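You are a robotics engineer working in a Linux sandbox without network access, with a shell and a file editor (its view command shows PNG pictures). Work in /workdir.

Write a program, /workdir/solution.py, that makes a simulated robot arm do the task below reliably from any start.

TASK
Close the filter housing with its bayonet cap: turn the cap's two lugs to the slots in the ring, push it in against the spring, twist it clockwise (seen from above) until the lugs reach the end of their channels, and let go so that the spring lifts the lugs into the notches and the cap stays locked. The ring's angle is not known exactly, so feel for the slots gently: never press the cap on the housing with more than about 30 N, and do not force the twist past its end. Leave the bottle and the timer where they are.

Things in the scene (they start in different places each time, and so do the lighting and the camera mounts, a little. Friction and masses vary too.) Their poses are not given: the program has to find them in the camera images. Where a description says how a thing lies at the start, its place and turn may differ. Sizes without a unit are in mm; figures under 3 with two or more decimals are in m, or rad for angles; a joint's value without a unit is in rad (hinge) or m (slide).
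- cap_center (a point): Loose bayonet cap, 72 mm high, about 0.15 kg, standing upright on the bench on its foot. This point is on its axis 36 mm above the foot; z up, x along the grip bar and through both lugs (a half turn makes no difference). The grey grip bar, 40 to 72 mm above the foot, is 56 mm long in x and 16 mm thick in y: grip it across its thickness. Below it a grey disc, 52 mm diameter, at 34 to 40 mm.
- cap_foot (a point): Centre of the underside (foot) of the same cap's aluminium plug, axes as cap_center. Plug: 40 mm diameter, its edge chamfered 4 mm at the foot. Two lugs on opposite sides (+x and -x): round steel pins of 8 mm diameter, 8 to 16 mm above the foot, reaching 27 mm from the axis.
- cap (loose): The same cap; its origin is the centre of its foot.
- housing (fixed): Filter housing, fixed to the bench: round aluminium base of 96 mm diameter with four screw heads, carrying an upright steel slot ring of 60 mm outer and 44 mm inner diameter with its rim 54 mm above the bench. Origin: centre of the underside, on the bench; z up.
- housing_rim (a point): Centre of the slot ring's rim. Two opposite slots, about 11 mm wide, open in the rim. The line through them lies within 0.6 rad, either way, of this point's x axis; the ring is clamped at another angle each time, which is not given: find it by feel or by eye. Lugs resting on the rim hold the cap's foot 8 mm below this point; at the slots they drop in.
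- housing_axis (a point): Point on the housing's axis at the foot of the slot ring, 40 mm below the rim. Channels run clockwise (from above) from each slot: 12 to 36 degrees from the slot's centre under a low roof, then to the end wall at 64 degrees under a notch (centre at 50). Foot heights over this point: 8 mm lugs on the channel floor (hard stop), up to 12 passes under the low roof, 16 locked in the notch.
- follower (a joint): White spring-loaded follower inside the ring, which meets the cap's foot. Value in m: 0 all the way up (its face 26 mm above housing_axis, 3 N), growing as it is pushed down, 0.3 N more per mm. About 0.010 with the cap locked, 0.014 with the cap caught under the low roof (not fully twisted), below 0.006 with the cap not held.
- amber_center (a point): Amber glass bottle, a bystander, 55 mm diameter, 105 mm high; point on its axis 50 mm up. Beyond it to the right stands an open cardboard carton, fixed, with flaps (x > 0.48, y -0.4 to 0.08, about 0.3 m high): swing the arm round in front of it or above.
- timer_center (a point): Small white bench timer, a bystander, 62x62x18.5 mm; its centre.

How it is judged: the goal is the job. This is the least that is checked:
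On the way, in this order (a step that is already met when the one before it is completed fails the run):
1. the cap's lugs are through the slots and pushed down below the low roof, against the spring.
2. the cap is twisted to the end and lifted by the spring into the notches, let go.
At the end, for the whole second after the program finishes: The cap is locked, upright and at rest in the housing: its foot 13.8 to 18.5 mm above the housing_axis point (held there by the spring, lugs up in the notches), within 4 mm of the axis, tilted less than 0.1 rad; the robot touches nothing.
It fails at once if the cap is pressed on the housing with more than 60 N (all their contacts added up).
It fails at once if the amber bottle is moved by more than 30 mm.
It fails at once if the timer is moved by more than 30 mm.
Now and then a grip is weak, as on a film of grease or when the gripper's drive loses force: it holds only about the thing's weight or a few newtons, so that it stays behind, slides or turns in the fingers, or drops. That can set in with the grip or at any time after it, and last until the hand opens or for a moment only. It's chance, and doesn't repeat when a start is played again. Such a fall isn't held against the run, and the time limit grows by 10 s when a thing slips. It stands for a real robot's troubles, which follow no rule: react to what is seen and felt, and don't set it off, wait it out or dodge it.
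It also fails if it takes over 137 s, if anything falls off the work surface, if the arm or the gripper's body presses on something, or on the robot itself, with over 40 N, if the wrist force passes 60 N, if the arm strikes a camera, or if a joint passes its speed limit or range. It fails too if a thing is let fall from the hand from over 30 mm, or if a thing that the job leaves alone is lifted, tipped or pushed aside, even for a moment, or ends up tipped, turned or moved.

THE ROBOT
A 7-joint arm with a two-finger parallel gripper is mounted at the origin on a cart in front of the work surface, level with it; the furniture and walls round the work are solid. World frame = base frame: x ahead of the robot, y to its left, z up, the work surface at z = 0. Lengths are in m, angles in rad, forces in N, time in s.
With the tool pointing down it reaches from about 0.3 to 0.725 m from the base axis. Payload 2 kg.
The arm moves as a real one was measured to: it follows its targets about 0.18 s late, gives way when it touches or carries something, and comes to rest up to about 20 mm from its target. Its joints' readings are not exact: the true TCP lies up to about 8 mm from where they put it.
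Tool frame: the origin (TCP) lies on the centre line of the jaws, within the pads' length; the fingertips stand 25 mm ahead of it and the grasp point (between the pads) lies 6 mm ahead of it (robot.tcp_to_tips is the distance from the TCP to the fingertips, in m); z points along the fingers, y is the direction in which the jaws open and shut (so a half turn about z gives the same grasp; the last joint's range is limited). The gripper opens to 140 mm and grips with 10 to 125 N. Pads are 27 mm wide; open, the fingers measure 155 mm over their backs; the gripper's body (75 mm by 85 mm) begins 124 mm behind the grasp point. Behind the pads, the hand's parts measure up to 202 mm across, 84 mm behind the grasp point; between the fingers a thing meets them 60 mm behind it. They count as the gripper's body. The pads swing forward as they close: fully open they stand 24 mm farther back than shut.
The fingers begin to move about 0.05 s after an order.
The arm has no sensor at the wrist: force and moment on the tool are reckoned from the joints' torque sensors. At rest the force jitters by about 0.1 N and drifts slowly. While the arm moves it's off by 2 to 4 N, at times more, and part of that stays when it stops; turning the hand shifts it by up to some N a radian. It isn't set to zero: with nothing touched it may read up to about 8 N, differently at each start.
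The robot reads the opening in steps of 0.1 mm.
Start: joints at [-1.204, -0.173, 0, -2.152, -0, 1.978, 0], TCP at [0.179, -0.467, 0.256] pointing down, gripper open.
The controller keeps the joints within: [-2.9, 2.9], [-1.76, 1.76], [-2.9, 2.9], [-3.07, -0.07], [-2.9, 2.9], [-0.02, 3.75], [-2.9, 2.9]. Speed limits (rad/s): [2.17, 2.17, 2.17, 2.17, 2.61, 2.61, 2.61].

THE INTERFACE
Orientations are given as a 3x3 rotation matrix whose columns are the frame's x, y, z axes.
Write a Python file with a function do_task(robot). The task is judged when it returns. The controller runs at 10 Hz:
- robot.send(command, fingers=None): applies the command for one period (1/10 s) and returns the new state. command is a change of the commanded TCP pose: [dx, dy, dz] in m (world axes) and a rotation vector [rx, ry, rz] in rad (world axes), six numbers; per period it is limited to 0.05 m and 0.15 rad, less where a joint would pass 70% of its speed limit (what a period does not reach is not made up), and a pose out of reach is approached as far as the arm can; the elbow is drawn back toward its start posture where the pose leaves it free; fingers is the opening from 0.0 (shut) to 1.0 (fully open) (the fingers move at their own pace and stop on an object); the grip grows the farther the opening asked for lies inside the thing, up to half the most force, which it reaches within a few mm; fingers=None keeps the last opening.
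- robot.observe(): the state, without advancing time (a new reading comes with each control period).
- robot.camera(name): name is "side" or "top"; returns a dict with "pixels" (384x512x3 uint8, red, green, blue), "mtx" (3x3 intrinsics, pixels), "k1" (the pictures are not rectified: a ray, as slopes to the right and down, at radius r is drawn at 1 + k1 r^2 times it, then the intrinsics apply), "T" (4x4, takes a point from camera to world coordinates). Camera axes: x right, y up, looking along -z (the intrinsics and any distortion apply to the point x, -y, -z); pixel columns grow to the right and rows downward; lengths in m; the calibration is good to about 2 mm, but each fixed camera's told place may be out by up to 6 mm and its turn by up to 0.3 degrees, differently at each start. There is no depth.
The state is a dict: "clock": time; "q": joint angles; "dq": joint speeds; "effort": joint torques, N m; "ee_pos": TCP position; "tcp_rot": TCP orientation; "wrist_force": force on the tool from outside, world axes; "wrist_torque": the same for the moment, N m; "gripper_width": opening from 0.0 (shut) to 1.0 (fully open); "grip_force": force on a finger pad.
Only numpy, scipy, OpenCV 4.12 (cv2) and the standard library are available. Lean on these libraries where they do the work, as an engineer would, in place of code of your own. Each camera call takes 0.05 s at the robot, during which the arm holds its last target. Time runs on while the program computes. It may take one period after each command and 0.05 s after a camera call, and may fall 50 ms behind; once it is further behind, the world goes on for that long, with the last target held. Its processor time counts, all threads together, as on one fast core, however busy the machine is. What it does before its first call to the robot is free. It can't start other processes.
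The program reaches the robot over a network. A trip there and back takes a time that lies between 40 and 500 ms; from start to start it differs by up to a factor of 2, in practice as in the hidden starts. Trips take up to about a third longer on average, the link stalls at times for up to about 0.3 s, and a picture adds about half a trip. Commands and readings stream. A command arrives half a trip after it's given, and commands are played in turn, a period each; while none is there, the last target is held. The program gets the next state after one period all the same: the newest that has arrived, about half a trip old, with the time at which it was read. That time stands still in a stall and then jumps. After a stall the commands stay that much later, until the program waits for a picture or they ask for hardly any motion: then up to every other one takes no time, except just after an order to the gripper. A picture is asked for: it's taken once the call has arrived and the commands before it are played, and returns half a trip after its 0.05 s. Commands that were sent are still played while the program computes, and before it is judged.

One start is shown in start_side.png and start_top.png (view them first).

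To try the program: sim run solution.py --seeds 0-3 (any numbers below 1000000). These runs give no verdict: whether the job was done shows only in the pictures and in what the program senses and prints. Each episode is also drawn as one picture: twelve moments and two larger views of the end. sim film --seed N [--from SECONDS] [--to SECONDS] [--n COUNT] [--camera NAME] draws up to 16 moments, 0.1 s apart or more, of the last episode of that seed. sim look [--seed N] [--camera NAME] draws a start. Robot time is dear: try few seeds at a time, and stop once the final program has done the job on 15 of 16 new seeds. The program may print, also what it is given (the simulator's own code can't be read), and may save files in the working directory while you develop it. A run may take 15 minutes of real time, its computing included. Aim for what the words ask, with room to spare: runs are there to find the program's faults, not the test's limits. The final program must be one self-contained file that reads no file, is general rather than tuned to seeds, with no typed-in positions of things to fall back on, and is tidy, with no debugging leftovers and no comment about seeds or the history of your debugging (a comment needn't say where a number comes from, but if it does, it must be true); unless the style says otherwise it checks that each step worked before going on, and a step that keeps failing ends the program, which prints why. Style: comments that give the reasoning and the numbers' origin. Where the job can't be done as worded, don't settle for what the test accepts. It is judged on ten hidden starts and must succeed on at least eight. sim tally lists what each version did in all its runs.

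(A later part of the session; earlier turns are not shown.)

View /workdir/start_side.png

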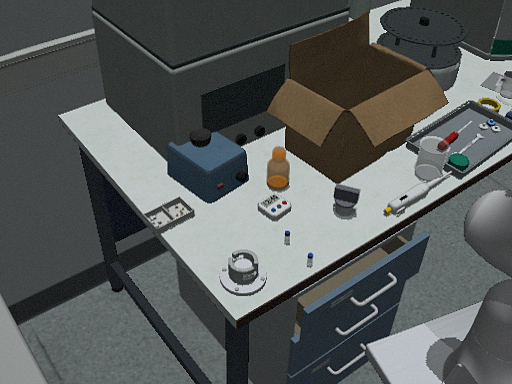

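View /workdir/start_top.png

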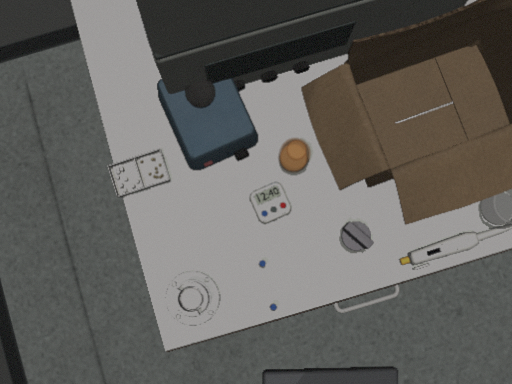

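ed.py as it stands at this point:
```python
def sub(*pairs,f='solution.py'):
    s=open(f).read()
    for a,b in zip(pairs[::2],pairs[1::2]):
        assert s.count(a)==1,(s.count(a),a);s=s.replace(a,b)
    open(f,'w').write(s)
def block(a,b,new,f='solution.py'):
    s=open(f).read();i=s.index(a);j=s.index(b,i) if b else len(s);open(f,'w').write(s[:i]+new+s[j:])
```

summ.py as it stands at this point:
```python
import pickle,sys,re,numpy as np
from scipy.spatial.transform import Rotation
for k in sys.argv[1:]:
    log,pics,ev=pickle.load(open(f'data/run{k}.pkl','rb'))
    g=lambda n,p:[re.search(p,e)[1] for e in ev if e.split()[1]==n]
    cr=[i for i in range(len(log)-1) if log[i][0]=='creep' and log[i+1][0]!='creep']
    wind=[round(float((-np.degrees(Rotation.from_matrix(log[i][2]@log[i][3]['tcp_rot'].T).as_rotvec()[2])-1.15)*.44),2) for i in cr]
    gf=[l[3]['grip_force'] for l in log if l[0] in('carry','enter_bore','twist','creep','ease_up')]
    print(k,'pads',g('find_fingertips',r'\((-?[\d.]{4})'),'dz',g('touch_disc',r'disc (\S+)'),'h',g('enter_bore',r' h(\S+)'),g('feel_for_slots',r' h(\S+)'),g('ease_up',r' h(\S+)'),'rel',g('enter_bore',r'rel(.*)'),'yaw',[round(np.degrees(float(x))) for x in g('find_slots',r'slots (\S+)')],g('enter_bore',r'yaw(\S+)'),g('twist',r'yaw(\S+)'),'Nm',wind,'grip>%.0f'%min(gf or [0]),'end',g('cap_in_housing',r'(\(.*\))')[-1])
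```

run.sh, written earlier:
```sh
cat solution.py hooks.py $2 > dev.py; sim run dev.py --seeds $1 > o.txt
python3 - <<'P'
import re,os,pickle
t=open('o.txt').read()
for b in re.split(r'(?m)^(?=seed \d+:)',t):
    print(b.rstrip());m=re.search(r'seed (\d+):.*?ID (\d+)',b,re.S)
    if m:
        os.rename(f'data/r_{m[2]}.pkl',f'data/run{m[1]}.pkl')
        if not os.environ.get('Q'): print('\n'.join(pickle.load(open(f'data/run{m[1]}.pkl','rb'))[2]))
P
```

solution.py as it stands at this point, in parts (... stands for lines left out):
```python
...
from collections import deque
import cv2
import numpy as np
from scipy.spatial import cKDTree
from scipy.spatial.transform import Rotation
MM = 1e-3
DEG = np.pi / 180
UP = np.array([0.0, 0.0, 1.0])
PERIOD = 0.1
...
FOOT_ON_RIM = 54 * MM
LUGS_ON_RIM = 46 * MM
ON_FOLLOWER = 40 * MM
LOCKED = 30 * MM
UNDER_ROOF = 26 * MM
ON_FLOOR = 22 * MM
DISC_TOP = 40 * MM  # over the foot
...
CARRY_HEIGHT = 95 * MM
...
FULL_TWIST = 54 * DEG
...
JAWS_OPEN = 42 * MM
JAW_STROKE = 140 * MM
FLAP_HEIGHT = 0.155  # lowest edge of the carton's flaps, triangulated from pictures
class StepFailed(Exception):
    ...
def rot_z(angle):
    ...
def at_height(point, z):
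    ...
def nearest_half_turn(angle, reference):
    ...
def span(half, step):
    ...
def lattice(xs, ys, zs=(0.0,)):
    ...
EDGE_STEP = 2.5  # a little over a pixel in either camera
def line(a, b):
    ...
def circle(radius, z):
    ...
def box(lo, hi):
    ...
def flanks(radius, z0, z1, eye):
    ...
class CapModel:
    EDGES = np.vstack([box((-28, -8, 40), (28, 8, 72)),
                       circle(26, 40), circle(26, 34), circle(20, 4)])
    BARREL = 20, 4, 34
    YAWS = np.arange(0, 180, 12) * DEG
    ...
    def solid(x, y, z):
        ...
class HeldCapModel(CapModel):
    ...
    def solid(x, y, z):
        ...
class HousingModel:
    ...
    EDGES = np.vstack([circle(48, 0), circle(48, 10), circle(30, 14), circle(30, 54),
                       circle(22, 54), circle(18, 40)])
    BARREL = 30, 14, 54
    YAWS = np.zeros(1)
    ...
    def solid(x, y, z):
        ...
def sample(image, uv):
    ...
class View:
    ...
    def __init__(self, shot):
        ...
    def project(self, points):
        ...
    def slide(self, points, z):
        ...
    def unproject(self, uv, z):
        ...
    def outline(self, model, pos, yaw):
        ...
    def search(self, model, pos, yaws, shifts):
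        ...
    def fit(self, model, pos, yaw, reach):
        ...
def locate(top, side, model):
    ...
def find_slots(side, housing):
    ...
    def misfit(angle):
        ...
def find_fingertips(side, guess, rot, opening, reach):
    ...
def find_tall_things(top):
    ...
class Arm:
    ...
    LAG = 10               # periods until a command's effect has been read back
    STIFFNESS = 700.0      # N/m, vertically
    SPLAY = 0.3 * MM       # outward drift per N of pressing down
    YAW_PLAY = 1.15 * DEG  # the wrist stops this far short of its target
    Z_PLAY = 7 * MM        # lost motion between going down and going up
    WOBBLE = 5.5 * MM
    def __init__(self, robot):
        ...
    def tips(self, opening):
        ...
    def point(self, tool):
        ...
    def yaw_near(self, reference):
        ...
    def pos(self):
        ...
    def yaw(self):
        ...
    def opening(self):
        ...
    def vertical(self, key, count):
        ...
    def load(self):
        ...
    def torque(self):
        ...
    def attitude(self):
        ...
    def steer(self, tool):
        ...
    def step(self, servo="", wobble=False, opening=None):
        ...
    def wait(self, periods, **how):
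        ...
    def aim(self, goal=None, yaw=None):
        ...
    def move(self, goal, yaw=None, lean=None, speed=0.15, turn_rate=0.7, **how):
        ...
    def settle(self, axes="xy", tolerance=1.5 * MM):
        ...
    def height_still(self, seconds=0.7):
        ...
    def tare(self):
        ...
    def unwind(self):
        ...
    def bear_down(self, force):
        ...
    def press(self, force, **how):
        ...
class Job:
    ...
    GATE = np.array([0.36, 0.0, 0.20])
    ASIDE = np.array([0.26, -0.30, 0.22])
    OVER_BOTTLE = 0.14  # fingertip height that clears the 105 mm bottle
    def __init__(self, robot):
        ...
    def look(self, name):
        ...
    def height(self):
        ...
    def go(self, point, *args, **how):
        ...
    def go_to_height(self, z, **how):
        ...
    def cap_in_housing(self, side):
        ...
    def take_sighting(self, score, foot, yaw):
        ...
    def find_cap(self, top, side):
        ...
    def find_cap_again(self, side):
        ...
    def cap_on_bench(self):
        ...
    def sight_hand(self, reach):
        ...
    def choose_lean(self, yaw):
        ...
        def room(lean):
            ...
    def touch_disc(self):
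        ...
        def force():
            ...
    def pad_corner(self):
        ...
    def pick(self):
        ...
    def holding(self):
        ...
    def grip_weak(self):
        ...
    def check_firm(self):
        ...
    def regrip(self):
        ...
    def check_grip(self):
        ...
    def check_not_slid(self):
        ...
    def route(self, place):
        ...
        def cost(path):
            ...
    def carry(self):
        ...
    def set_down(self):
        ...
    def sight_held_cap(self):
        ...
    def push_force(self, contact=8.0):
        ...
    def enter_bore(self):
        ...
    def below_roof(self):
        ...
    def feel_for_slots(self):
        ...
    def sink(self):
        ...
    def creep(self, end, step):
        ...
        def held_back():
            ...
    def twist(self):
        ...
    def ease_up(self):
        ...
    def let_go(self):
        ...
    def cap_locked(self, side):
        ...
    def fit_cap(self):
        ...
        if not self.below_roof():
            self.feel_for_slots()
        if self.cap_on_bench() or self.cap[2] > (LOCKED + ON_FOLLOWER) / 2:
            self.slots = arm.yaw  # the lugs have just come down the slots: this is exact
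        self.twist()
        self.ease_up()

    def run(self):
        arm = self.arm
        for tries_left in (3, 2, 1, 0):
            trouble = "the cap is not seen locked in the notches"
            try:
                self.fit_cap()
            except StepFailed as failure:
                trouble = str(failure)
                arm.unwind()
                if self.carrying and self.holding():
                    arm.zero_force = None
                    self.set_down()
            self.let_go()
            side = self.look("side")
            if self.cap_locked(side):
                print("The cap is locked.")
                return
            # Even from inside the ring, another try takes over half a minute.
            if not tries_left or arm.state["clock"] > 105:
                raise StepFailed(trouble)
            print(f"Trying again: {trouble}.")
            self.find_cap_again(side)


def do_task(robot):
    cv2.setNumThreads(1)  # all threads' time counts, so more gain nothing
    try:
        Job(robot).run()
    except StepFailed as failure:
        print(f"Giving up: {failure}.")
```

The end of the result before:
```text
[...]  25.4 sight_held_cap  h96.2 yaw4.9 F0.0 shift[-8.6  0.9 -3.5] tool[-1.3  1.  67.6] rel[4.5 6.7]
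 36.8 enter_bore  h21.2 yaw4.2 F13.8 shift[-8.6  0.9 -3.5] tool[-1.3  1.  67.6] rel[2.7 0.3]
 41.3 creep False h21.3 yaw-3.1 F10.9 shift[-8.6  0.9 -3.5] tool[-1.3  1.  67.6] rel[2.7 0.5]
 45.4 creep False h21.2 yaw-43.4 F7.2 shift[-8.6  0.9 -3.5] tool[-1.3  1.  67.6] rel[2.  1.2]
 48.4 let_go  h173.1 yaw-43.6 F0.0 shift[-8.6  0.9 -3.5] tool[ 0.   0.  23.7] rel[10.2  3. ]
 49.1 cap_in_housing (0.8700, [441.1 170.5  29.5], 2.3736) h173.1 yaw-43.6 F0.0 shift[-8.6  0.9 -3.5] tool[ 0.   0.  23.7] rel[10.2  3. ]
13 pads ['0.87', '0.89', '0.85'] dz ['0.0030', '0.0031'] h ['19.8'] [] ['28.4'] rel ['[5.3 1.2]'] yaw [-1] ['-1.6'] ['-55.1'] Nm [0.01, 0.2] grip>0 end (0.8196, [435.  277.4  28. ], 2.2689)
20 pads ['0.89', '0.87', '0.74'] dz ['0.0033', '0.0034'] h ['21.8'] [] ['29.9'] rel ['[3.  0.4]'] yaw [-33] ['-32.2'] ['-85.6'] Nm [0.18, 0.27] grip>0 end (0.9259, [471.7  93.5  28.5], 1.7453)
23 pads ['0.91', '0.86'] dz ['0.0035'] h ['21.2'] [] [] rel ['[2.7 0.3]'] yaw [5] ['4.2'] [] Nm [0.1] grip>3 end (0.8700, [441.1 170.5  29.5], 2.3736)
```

```bash
cd /workdir; python3 - <<'E'
from ed import *
block("    def run(self):","def do_task",'''    def run(self):
        """After any failed step: put the cap somewhere safe, let go, look and try again."""
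        arm = self.arm
        for tries_left in (3, 2, 1, 0):
            trouble = None
            try:
                self.fit_cap()
            except StepFailed as failure:
                trouble = str(failure)
                arm.unwind()
                if self.carrying and self.holding():
                    self.set_down()
            self.let_go()
            side = self.look("side")
            if trouble is None:
                if self.cap_locked(side):
                    print("The cap is locked.")
                    return
                trouble = "the cap is not seen locked in the notches"
            # Another try takes at least half a minute of the 137 s.
            if not tries_left or arm.state["clock"] > 105:
                raise StepFailed(trouble)
            print(f"Trying again: {trouble}.")
            self.find_cap_again(side)


''')
E
sed -n '/^class Arm/,$p' solution.py; awk 'length>105{print FILENAME": "FNR}' solution.py; Q=1 bash run.sh 23 f_twist.py; python3 summ.py 23
```

```text
class Arm:
    """Steers a chosen point of the hand, in the frame of the joints' readings.

    The constants were measured on the arm. Its joints stick within about 4 mm
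    of the target; a quick circling of the target, which moves the hand itself
    by only a mm or so, keeps them loose so that small corrections take effect.
    """

    LAG = 10               # periods until a command's effect has been read back
    STIFFNESS = 700.0      # N/m, vertically
    SPLAY = 0.3 * MM       # outward drift per N of pressing down
    YAW_PLAY = 1.15 * DEG  # the wrist stops this far short of its target
    Z_PLAY = 7 * MM        # lost motion between going down and going up
    WOBBLE = 5.5 * MM

    def __init__(self, robot):
        self.robot = robot
        self.state = robot.observe()
        self.sent = self.state["ee_pos"], self.state["tcp_rot"]
        self.tool = self.tips(JAWS_OPEN)  # the steered point, in the hand's frame
        self.goal, self.goal_yaw, self.lean = self.pos, self.yaw_near(0.0), 0.0
        self.trim = np.zeros(3)  # what the target needs beyond the goal
        self.since_trim = 0
        self.errors = deque(maxlen=4)  # over one round of the wobble
        self.steady = np.zeros(3)  # periods for which each goal axis has stood
        self.yaw_lead = 0.0
        self.splay = 0.0
        self.zero_force, self.zero_torque = None, 0.0
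        self.recent = deque([self.state], maxlen=40)
        self.ticks = 0

    def tips(self, opening):
        """The fingertips in the hand's frame; they swing back on an arc, 24 mm in all."""
        back = 0.1 - np.sqrt(0.1 ** 2 - (opening / 2 - 5 * MM) ** 2)
        return np.array([0, 0, self.robot.tcp_to_tips - back])

    def point(self, tool):
        return self.state["ee_pos"] + self.state["tcp_rot"] @ tool

    def yaw_near(self, reference):
        jaws = self.state["tcp_rot"][:, 1]
        return reference + (np.arctan2(jaws[0], -jaws[1]) - reference + np.pi) % (2 * np.pi) - np.pi

    @property
    def pos(self):
        return self.point(self.tool)

    @property
    def yaw(self):
        return self.yaw_near(self.goal_yaw)

    @property
    def opening(self):
        return self.state["gripper_width"] * JAW_STROKE

    def vertical(self, key, count):
        """The z part of a reading, averaged over the last periods."""
        return np.mean([state[key][2] for state in list(self.recent)[-count:]])

    @property
    def load(self):
        """Upward force on the tool since tare(); zero in free travel."""
        return 0.0 if self.zero_force is None else self.vertical("wrist_force", 3) - self.zero_force

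    @property
    def torque(self):
        """Moment on the tool since tare(), anticlockwise seen from above."""
        return self.vertical("wrist_torque", 2) - self.zero_torque

    def attitude(self):
        """Hand down, turned to the goal yaw and leaning about its jaw axis."""
        return Rotation.from_euler("ZYX", [self.goal_yaw, self.lean, np.pi]).as_matrix()

    def steer(self, tool):
        """Change the steered point without moving."""
        self.goal = self.goal + self.attitude() @ (tool - self.tool)
        self.tool = tool

    def step(self, servo="", wobble=False, opening=None):
        """One period; `servo` names the axes whose resting error is trimmed."""
        self.ticks += 1
        self.steady += 1
        self.since_trim += 1
        self.errors.append(self.goal - self.pos)
        # Correct, then wait for the result: that is stable whatever the link's delay.
        quiet = np.minimum(self.steady, self.since_trim) > self.LAG + 2
        due = quiet & [axis in servo for axis in "xyz"]
        if due.any():
            self.trim = np.clip(self.trim + due * np.mean(self.errors, axis=0), -25 * MM, 25 * MM)
            self.since_trim = 0
        self.splay += 0.3 * (self.SPLAY * np.clip(self.load, 0, 20) - self.splay)
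        outward = at_height(self.goal, 0) / np.hypot(*self.goal[:2])
        rot = rot_z(self.yaw_lead) @ self.attitude()
        target = self.goal + self.trim - self.splay * outward - rot @ self.tool
        if wobble:
            target = target + self.WOBBLE * rot_z(self.ticks * np.pi / 2) @ outward
        turn = Rotation.from_matrix(rot @ self.sent[1].T).as_rotvec()
        fingers = None if opening is None else opening / JAW_STROKE
        self.state = self.robot.send(np.r_[target - self.sent[0], turn], fingers)
        self.sent = target, rot
        self.recent.append(self.state)

    def wait(self, periods, **how):
        for _ in range(periods):
            self.step(**how)

    def aim(self, goal=None, yaw=None):
        if goal is not None:
            self.steady[np.abs(goal - self.goal) > 1e-6] = 0
            self.goal = goal
        if yaw is not None and abs(yaw - self.goal_yaw) > 1e-6:
            self.yaw_lead = np.sign(yaw - self.goal_yaw) * self.YAW_PLAY
            self.goal_yaw = yaw

    def move(self, goal, yaw=None, lean=None, speed=0.15, turn_rate=0.7, **how):
        """Straight move with a smooth start and stop; the speeds are averages."""
        start = np.r_[self.goal, self.goal_yaw, self.lean]
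        way = np.r_[goal, start[3] if yaw is None else yaw, start[4] if lean is None else lean] - start
        seconds = max(np.linalg.norm(way[:3]) / speed, np.linalg.norm(way[3:]) / turn_rate)
        for u in np.linspace(0, 1, int(seconds / PERIOD) + 3)[1:]:
            now = start + way * u * u * (3 - 2 * u)
            self.aim(now[:3], now[3])
            self.lean = now[4]
            self.step(**how)

    def settle(self, axes="xy", tolerance=1.5 * MM):
        """Trim until the hand is on its goal."""
        chosen = [axis in axes for axis in "xyz"]
        for _ in range(65):
            self.step(servo=axes, wobble=True)
            error = np.linalg.norm(np.mean(self.errors, axis=0)[chosen])
            if min(*self.steady, self.since_trim) > self.LAG and error < tolerance:
                return
        if error > tolerance + 3 * MM:
            raise StepFailed(f"the hand stays {error / MM:.0f} mm from its goal")

    def height_still(self, seconds=0.7):
        """Whether the height has stood still, by the readings' clock: the link stalls."""
        since = self.state["clock"] - seconds
        heights = [state["ee_pos"][2] for state in self.recent if state["clock"] >= since]
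        return np.ptp(heights) < 0.4 * MM

    def tare(self):
        """At rest in the air after coming down: zero the loads and the height error."""
        error = self.goal[2] - self.pos[2]
        self.trim[2] += error
        self.goal = self.goal - error * UP
        self.zero_force = self.vertical("wrist_force", 8)
        self.zero_torque = self.vertical("wrist_torque", 8)

    def unwind(self):
        """Stop turning: take back what was commanded beyond the present yaw."""
        self.goal_yaw, self.yaw_lead = self.yaw, 0.0

    def bear_down(self, force):
        """Lower the target, but only as far below the hand as gives `force`.

        That bounds the force however late the readings are. Returns whether the
        force is fully on.
        """
        if self.load > 26:
            raise StepFailed(f"pressing with {self.load:.0f} N")
        lowest = self.pos[2] - force / self.STIFFNESS
        z = max(self.goal[2] - 20 * MM * PERIOD, lowest)
        self.aim(at_height(self.goal, z))
        return z == lowest

    def press(self, force, **how):
        """Go down with at most force() until the hand is stopped."""
        loaded, applied = 0, 0.0
        for _ in range(150):
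            wanted = force()
            if wanted > applied + 1:
                loaded, applied = 0, wanted  # a harder push needs time to show
            loaded += self.bear_down(wanted)
            self.step(**how)
            if loaded >= self.LAG and self.height_still():
                return
        raise StepFailed("the hand did not come to rest on anything")


# ---------------------------------------------------------------------------
# The job
# ---------------------------------------------------------------------------

class Job:
    """Positions of things are kept as the side camera sees them, at true heights."""

    # The arm swings round in front of the carton (x > 0.48) through GATE, and
    # waits out of the cameras' way at ASIDE.
    GATE = np.array([0.36, 0.0, 0.20])
    ASIDE = np.array([0.26, -0.30, 0.22])
    OVER_BOTTLE = 0.14  # fingertip height that clears the 105 mm bottle

    def __init__(self, robot):
        self.robot = robot
        self.arm = Arm(robot)
        top, side = self.look("top"), self.look("side")
        score, by_top, self.housing, _ = locate(top, side, HousingModel)
        if score < 0.45:
            raise StepFailed("the housing is not visible")
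        # Of the two equal grips, the one with the last joint nearer mid-range.
        bearing = np.arctan2(self.housing[1], self.housing[0])
        self.slots = nearest_half_turn(find_slots(side, self.housing), bearing - 20 * DEG)
        top_to_side = self.housing - by_top
        self.carton, self.tall = (xy + top_to_side[:2] for xy in find_tall_things(top))
        # Joints' frame to side camera's; at first, trust the cameras' mean.
        self.shift = top_to_side / 2
        self.gripped_opening = 0.0
        self.carrying = False  # whether only the grip holds the cap up
        self.cap, self.cap_yaw = None, None  # its foot, where last seen standing
        self.find_cap(top, side)

    def look(self, name):
        return View(self.robot.camera(name))

    @property
    def height(self):
        """True height of the steered point."""
        return self.arm.pos[2] + self.shift[2]

    def go(self, point, *args, **how):
        self.arm.move(point - self.shift, *args, **how)

    def go_to_height(self, z, **how):
        self.arm.move(at_height(self.arm.goal, z - self.shift[2]), **how)

    # -- seeing ---------------------------------------------------------------

    def cap_in_housing(self, side):
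        """Best (score, foot, yaw) for a cap standing in the ring at any depth."""
        foot = at_height(self.housing, 36 * MM)
        play = span(MM, MM)
        shifts = lattice(play, play, span(14 * MM, 0.5 * MM))
        yaw = side.search(CapModel, foot, np.arange(0, 180, 6) * DEG, shifts)[2]
        return side.search(CapModel, foot, yaw + span(4 * DEG, DEG), shifts)

    def take_sighting(self, score, foot, yaw):
        """Accept a fit of the cap if it is a real one; chance fits score up to 0.55."""
        if score > 0.6:
            self.cap, self.cap_yaw = foot, yaw
        return score > 0.6

    def find_cap(self, top, side):
        # The ring comes first: from the side, a cap in it looks like one on the bench behind.
        if not self.take_sighting(*self.cap_in_housing(side)):
            score, _, foot, yaw = locate(top, side, CapModel)
            if not self.take_sighting(score, foot, yaw):
                raise StepFailed("the cap is not standing upright anywhere in view")

    def find_cap_again(self, side):
        """Look in the ring and where it stood; failing that, clear the view and search."""
        if self.take_sighting(*self.cap_in_housing(side)):
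            return
        if self.cap_on_bench() and self.take_sighting(*side.fit(CapModel, self.cap, self.cap_yaw, 24 * MM)):
            return
        self.go(self.GATE, speed=0.2)
        self.go(self.ASIDE, -30 * DEG, 0.0, speed=0.25)
        self.arm.wait(4)
        self.find_cap(self.look("top"), self.look("side"))

    def cap_on_bench(self):
        return self.cap[2] < ON_FLOOR / 2

    def sight_hand(self, reach):
        """Measure the shift between joints and camera where the hand is now."""
        arm = self.arm
        side = self.look("side")
        arm.state = self.robot.observe()  # as old as the picture: half a trip
        tips = arm.point(arm.tips(arm.opening))
        score, seen = find_fingertips(side, tips + self.shift, arm.state["tcp_rot"], arm.opening, reach)
        if score < 0.4:
            raise StepFailed("the fingers are not visible")
        self.shift = seen - tips
        return side, tips

    # -- picking up -----------------------------------------------------------

    def choose_lean(self, yaw):
        """The least lean along the bar that keeps the finger links off the flaps."""
        local = (self.carton - self.cap[:2]) @ rot_z(yaw)[:2, :2]
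        rise = FLAP_HEIGHT - self.cap[2] - DISC_TOP

        def room(lean):
            # At the flaps' height the links measure 40 by 120 mm, from pictures.
            gaps = np.abs(local - [rise * np.tan(lean), 0]) - [20 * MM, 60 * MM]
            return min(gaps.max(axis=1).min(), 10 * MM)

        return max(np.array([0, 6, -6, 12, -12, 18, -18]) * DEG, key=room)

    def touch_disc(self):
        """Rest the fingertips on the disc; returns the joints' error in height."""
        arm = self.arm
        arm.tare()

        def force():
            if self.height < DISC_TOP - 12 * MM:
                raise StepFailed("the fingers missed the cap's disc")
            return 6.0

        arm.press(force)
        error = arm.pos[2] - DISC_TOP - self.pad_corner()
        if abs(error) > 11 * MM:
            raise StepFailed("the fingers were stopped above the cap's disc")
        return error

    def pad_corner(self):
        """How far a leaning pad's corner reaches below the middle of its tip."""
        return 13.5 * MM * abs(np.sin(self.arm.lean))

    def pick(self):
        """Grip the bar just above the disc, and from then on steer the cap's foot."""
        arm = self.arm
        on_bench = self.cap_on_bench()
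        bearing = np.arctan2(self.cap[1], self.cap[0])
        middle = (bearing + self.slots) / 2 if on_bench else self.slots - FULL_TWIST / 2
        yaw = self.cap_yaw = nearest_half_turn(self.cap_yaw, middle)
        lean = self.choose_lean(yaw) if on_bench else 0.0
        if arm.goal[1] < self.ASIDE[1] / 2:
            self.go(self.GATE, yaw, lean, speed=0.25, opening=JAWS_OPEN)
        hover = self.cap + 100 * MM * UP  # over the bar even if the arm sags 20 mm
        self.go(at_height(hover, max(hover[2], self.OVER_BOTTLE)), yaw, lean, speed=0.2)
        self.go(hover, speed=0.08)
        arm.wait(4)
        side, tips = self.sight_hand(24 * MM)
        self.go(hover)
        arm.settle("xyz", 4 * MM)
        disc = self.cap[2] + DISC_TOP + self.pad_corner()
        self.go_to_height(disc + 12 * MM, speed=0.05, servo="xy", wobble=True)
        arm.settle()
        if on_bench:
            # With their true height known, the picture fixes the tips in 3D.
            error = self.touch_disc()
            self.shift = side.slide(tips + self.shift, tips[2] - error) - tips
            arm.trim[2] += arm.Z_PLAY
        # The pads swing 1 mm forward as they close, so leave them room.
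        self.go_to_height(disc + 3 * MM)
        arm.zero_force = None
        for _ in range(50):
            if abs(self.height - disc - 3 * MM) < 2 * MM and arm.steady[2] > arm.LAG:
                break
            arm.step(servo="z")
        foot = arm.state["tcp_rot"].T @ (self.cap - self.shift - arm.state["ee_pos"])
        arm.wait(arm.LAG + 3, opening=0.0)
        if self.grip_weak():
            self.regrip()
        self.check_grip()
        # Closing centres the cap between the jaws but leaves its place along the bar.
        arm.steer(foot * [1, 0, 1])
        self.gripped_opening = arm.opening
        return on_bench

    def holding(self):
        return 5 * MM < self.arm.opening < 20 * MM

    def grip_weak(self):
        """A sound grip reads about 60 N."""
        return self.arm.state["grip_force"] < 20

    def check_firm(self):
        if self.grip_weak():
            raise StepFailed("the grip has lost its force")

    def regrip(self):
        """Open a little and close again; the fingertips keep the disc down meanwhile."""
        self.arm.wait(6, opening=32 * MM)
        self.arm.wait(self.arm.LAG + 3, opening=0.0)

    def check_grip(self):
        if not self.holding():
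            raise StepFailed(f"the bar is not between the jaws ({self.arm.opening / MM:.0f} mm apart)")

    def check_not_slid(self):
        """The jaws close further as the bar slides out towards the fingertips."""
        self.check_grip()
        if self.arm.opening < self.gripped_opening - 0.6 * MM:
            raise StepFailed("the cap has slid in the fingers")

    # -- carrying -------------------------------------------------------------

    def route(self, place):
        """Waypoints to above `place` that keep the cap away from bottle and carton."""
        start, end = (at_height(p, CARRY_HEIGHT) for p in (self.arm.goal + self.shift, place))
        tall = cKDTree(self.tall)

        def cost(path):
            corners = np.array([start] + path)
            points = np.linspace(corners[:-1], corners[1:], 25)[..., :2]
            lengths = np.linalg.norm(np.diff(corners, axis=0), axis=1)
            # The cap's 28 mm radius, and 32 mm for the arm's tracking error.
            crowding = np.maximum(60 * MM - tall.query(points)[0], 0) / (5 * MM)
            return lengths @ (1 + (crowding ** 2).mean(axis=0)) + 0.03 * len(path)

        vias = (start + end) / 2 + lattice(span(0.16, 0.02), span(0.16, 0.02))
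        return min([[end]] + [[via, end] for via in vias if 0.38 < via[0] < 0.58], key=cost)

    def carry(self):
        arm = self.arm
        self.carrying = True
        self.go_to_height(CARRY_HEIGHT, speed=0.07)
        arm.wait(arm.LAG)
        self.check_not_slid()
        self.check_firm()
        for point in self.route(self.housing):
            self.go(point, self.slots, speed=0.09)
            self.check_not_slid()
        arm.wait(4)

    def set_down(self):
        """Take the cap back to where it stood, and lower it until it stands."""
        arm = self.arm
        arm.zero_force = None
        self.go_to_height(CARRY_HEIGHT, speed=0.07)
        for point in self.route(self.cap):
            self.go(point, self.cap_yaw, speed=0.09)
        self.go_to_height(32 * MM, speed=0.06)  # the most it can have slid
        arm.wait(arm.LAG + 3)
        arm.tare()
        arm.press(lambda: 9.0 if self.holding() else 0.0)

    def sight_held_cap(self):
        """Over the housing, measure the hand again, and the cap's place in it."""
        arm = self.arm
        self.check_not_slid()
        side, _ = self.sight_hand(10 * MM)
        self.check_not_slid()
        foot = arm.pos + self.shift
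        axes = rot_z(arm.yaw).T
        firm, slid = (side.search(HeldCapModel, foot, [arm.yaw], shifts @ axes) for shifts in (
            lattice(span(4 * MM, 0.5 * MM), span(1.5 * MM, 0.5 * MM)),
            lattice(span(3 * MM, MM), span(MM, MM), np.arange(-30, -4) * MM)))
        score, seen, _ = firm
        if slid[0] > score + 0.15:
            raise StepFailed("the cap is seen hanging low in the fingers")
        if score > 0.35:  # in deep shadow, keep the place reckoned when gripping
            arm.steer(arm.tool + arm.state["tcp_rot"].T @ (seen - foot))

    # -- going in -------------------------------------------------------------

    def push_force(self, contact=8.0):
        """The spring's force at the present depth, plus `contact`."""
        self.check_grip()
        if self.height < ON_FLOOR - 35 * MM:
            raise StepFailed("nothing stopped the hand")
        squeeze = ON_FOLLOWER + 2 * MM - max(self.height, ON_FLOOR + 2 * MM)
        return contact + (3 + 0.3 * squeeze / MM if squeeze > 0 else 0)

    def enter_bore(self):
        """Lower the plug into the ring; if it lands on the rim, try round about."""
        arm = self.arm
        # Play and chamfer take up 6 mm, so three tries 5 mm out cover the surroundings.
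        for offset in np.array([[0, 0], [5, 0], [-2.5, 4.3], [-2.5, -4.3]]) * MM:
            self.sight_held_cap()
            self.go(at_height(self.housing[:2] + offset, arm.goal[2] + self.shift[2]))
            self.go_to_height(FOOT_ON_RIM + 5 * MM, speed=0.04, servo="xy", wobble=True)
            arm.settle(tolerance=1 * MM)
            arm.tare()
            arm.press(self.push_force, wobble=True)
            if self.height < LUGS_ON_RIM + 2 * MM:
                self.carrying = False
                return
            arm.zero_force = None
            self.go_to_height(CARRY_HEIGHT, speed=0.06)
            arm.wait(4)
        raise StepFailed("the plug does not enter the ring")

    def below_roof(self):
        """Whether the lugs are down, allowing for heights that are out by up to 4 mm."""
        return self.height < ON_FLOOR + 5 * MM

    def feel_for_slots(self):
        """Bearing down lightly, turn to and fro ever wider until the lugs go down."""
        arm = self.arm
        for offset in np.array([0, -8, 8, -30, 30]) * DEG:
            way = np.sign(self.slots + offset - arm.goal_yaw)
            level = self.height
            # 0.3 N m is 12 N on the lugs: they have met a slot's wall.
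            while (self.slots + offset - arm.goal_yaw) * way > 0 and arm.torque * way > -0.3:
                rate = 2.5 * DEG if abs(arm.goal_yaw - self.slots) < 12 * DEG else 5 * DEG
                arm.aim(yaw=arm.goal_yaw + way * rate * PERIOD)
                arm.bear_down(self.push_force())
                arm.step(wobble=True)
                if self.height < level - 2 * MM:
                    if self.sink():
                        return
                    level = self.height
            if offset and self.sink():
                return
        raise StepFailed("the lugs do not go down the slots")

    def sink(self):
        """Stop turning and push; returns whether the lugs went all the way down."""
        self.arm.unwind()
        self.arm.press(lambda: self.push_force(contact=11.0), wobble=True)
        return self.below_roof()

    # -- locking --------------------------------------------------------------

    def creep(self, end, step):
        """Turn clockwise to `end` in steps; returns whether a wall stopped the lugs.

        The moment's reading wanders too much to tell. How far the wrist rests
        behind its goal is a finer gauge: about 0.4 N m per degree. Against a wall
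        each degree commanded adds 0.2 N m (both measured), or 8 N on the lugs.
        """
        arm = self.arm
        # Friction alone holds the wrist back by up to 0.4 degrees; once it has been
        # turning clockwise, the actual amount shows.
        drag = np.clip(arm.yaw - arm.goal_yaw, 0, 0.4 * DEG) if arm.yaw_lead < 0 else 0.4 * DEG

        def held_back():
            return arm.yaw - arm.goal_yaw > drag + 0.35 * DEG

        while arm.goal_yaw > end and not self.grip_weak():
            arm.aim(yaw=arm.goal_yaw - step)
            # A free wrist soon catches up; the full wait outlasts a stall of the link.
            for waited in range(arm.LAG + 7):
                arm.step()
                if waited >= 7 and not held_back():
                    break
            else:
                return True
        return False

    def twist(self):
        """Turn the lugs along the channel floor until the end wall is felt."""
        arm = self.arm
        arm.unwind()
        # Keep just enough push to hold the spring down.
        arm.move(at_height(arm.goal, arm.pos[2] - 10 * MM), speed=0.04)
        if self.grip_weak():
            self.regrip()
        # Lugs that are too high would meet the roof's edge within a few degrees.
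        if self.creep(self.slots - 7 * DEG, 1.5 * DEG):
            raise StepFailed("the lugs do not pass under the low roof")
        self.check_firm()
        # The lugs' play in the slots leaves the wall uncertain by about 3 degrees.
        arm.move(arm.goal, self.slots - FULL_TWIST + 6 * DEG, turn_rate=15 * DEG)
        arm.wait(arm.LAG + 2)
        at_end = self.creep(self.slots - FULL_TWIST - 6 * DEG, 1.0 * DEG)
        self.check_firm()
        if not at_end:
            raise StepFailed("the end of the channels is not felt")
        # Back off the wall towards the notch's centre, so the lugs rise freely.
        arm.move(arm.goal, arm.yaw + 2 * DEG)

    def ease_up(self):
        """Take the push off gradually, so the spring lifts the cap without a snap."""
        floor = self.height
        self.go_to_height(floor + LOCKED - ON_FLOOR + self.arm.Z_PLAY / 2, speed=0.015)
        self.arm.wait(self.arm.LAG + 3)
        rise = self.height - floor
        if abs(rise - (LOCKED - ON_FLOOR)) > 2.5 * MM:
            raise StepFailed(f"the spring lifted the cap {rise / MM:.0f} mm instead of 8")

    def let_go(self):
        arm = self.arm
        arm.wait(arm.LAG, opening=JAWS_OPEN)
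        arm.zero_force = None
        self.carrying = False
        arm.steer(arm.tips(JAWS_OPEN))
        self.go_to_height(self.OVER_BOTTLE + 40 * MM, speed=0.08)
        arm.wait(4)

    def cap_locked(self, side):
        """Seen with the hand away: is the cap held at the notches' height and angle?"""
        score, foot, yaw = self.cap_in_housing(side)
        notch = self.slots - 50 * DEG
        return (score > 0.5 and UNDER_ROOF + 0.75 * MM < foot[2] < LOCKED + 3 * MM
                and abs(nearest_half_turn(yaw, notch) - notch) < 9 * DEG)

    # -- the whole ------------------------------------------------------------

    def fit_cap(self):
        """Take the cap from where it stands, on the bench or in the ring, to the notches."""
        arm = self.arm
        if self.pick():
            self.carry()
            self.enter_bore()
        else:
            arm.tare()
            arm.press(self.push_force, wobble=True)
        if not self.below_roof():
            self.feel_for_slots()
        if self.cap_on_bench() or self.cap[2] > (LOCKED + ON_FOLLOWER) / 2:
            self.slots = arm.yaw  # the lugs have just come down the slots: this is exact
        self.twist()
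        self.ease_up()

    def run(self):
        """After any failed step: put the cap somewhere safe, let go, look and try again."""
        arm = self.arm
        for tries_left in (3, 2, 1, 0):
            trouble = None
            try:
                self.fit_cap()
            except StepFailed as failure:
                trouble = str(failure)
                arm.unwind()
                if self.carrying and self.holding():
                    self.set_down()
            self.let_go()
            side = self.look("side")
            if trouble is None:
                if self.cap_locked(side):
                    print("The cap is locked.")
                    return
                trouble = "the cap is not seen locked in the notches"
            # Another try takes at least half a minute of the 137 s.
            if not tries_left or arm.state["clock"] > 105:
                raise StepFailed(trouble)
            print(f"Trying again: {trouble}.")
            self.find_cap_again(side)


def do_task(robot):
    cv2.setNumThreads(1)  # all threads' time counts, so more gain nothing
    try:
        Job(robot).run()
    except StepFailed as failure:
        print(f"Giving up: {failure}.")
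solution.py: 575

seed 23: ran (77.53 s, 2.42 s of it while the program computed)
  peaks (forces smoothed over 0.04 s; joint_speed as a share of its limit): {'wrist_N': 20.78, 'joint_speed': 0.31}
  printed:
    Trying again: the grip has lost its force.
    The cap is locked.
    ID 4377870
seed 23 drawn, picture: /workdir/pics/film_50_23.png
1 run
23 pads ['0.91', '0.89', '0.83'] dz ['0.0035'] h ['44.3'] ['26.0'] ['28.1'] rel ['[1.6 0.1]'] yaw [5] ['4.2'] ['-47.8'] Nm [0.1, 0.4] grip>0 end (0.8410, [441.1 169.5  28.5], 2.3387)
```

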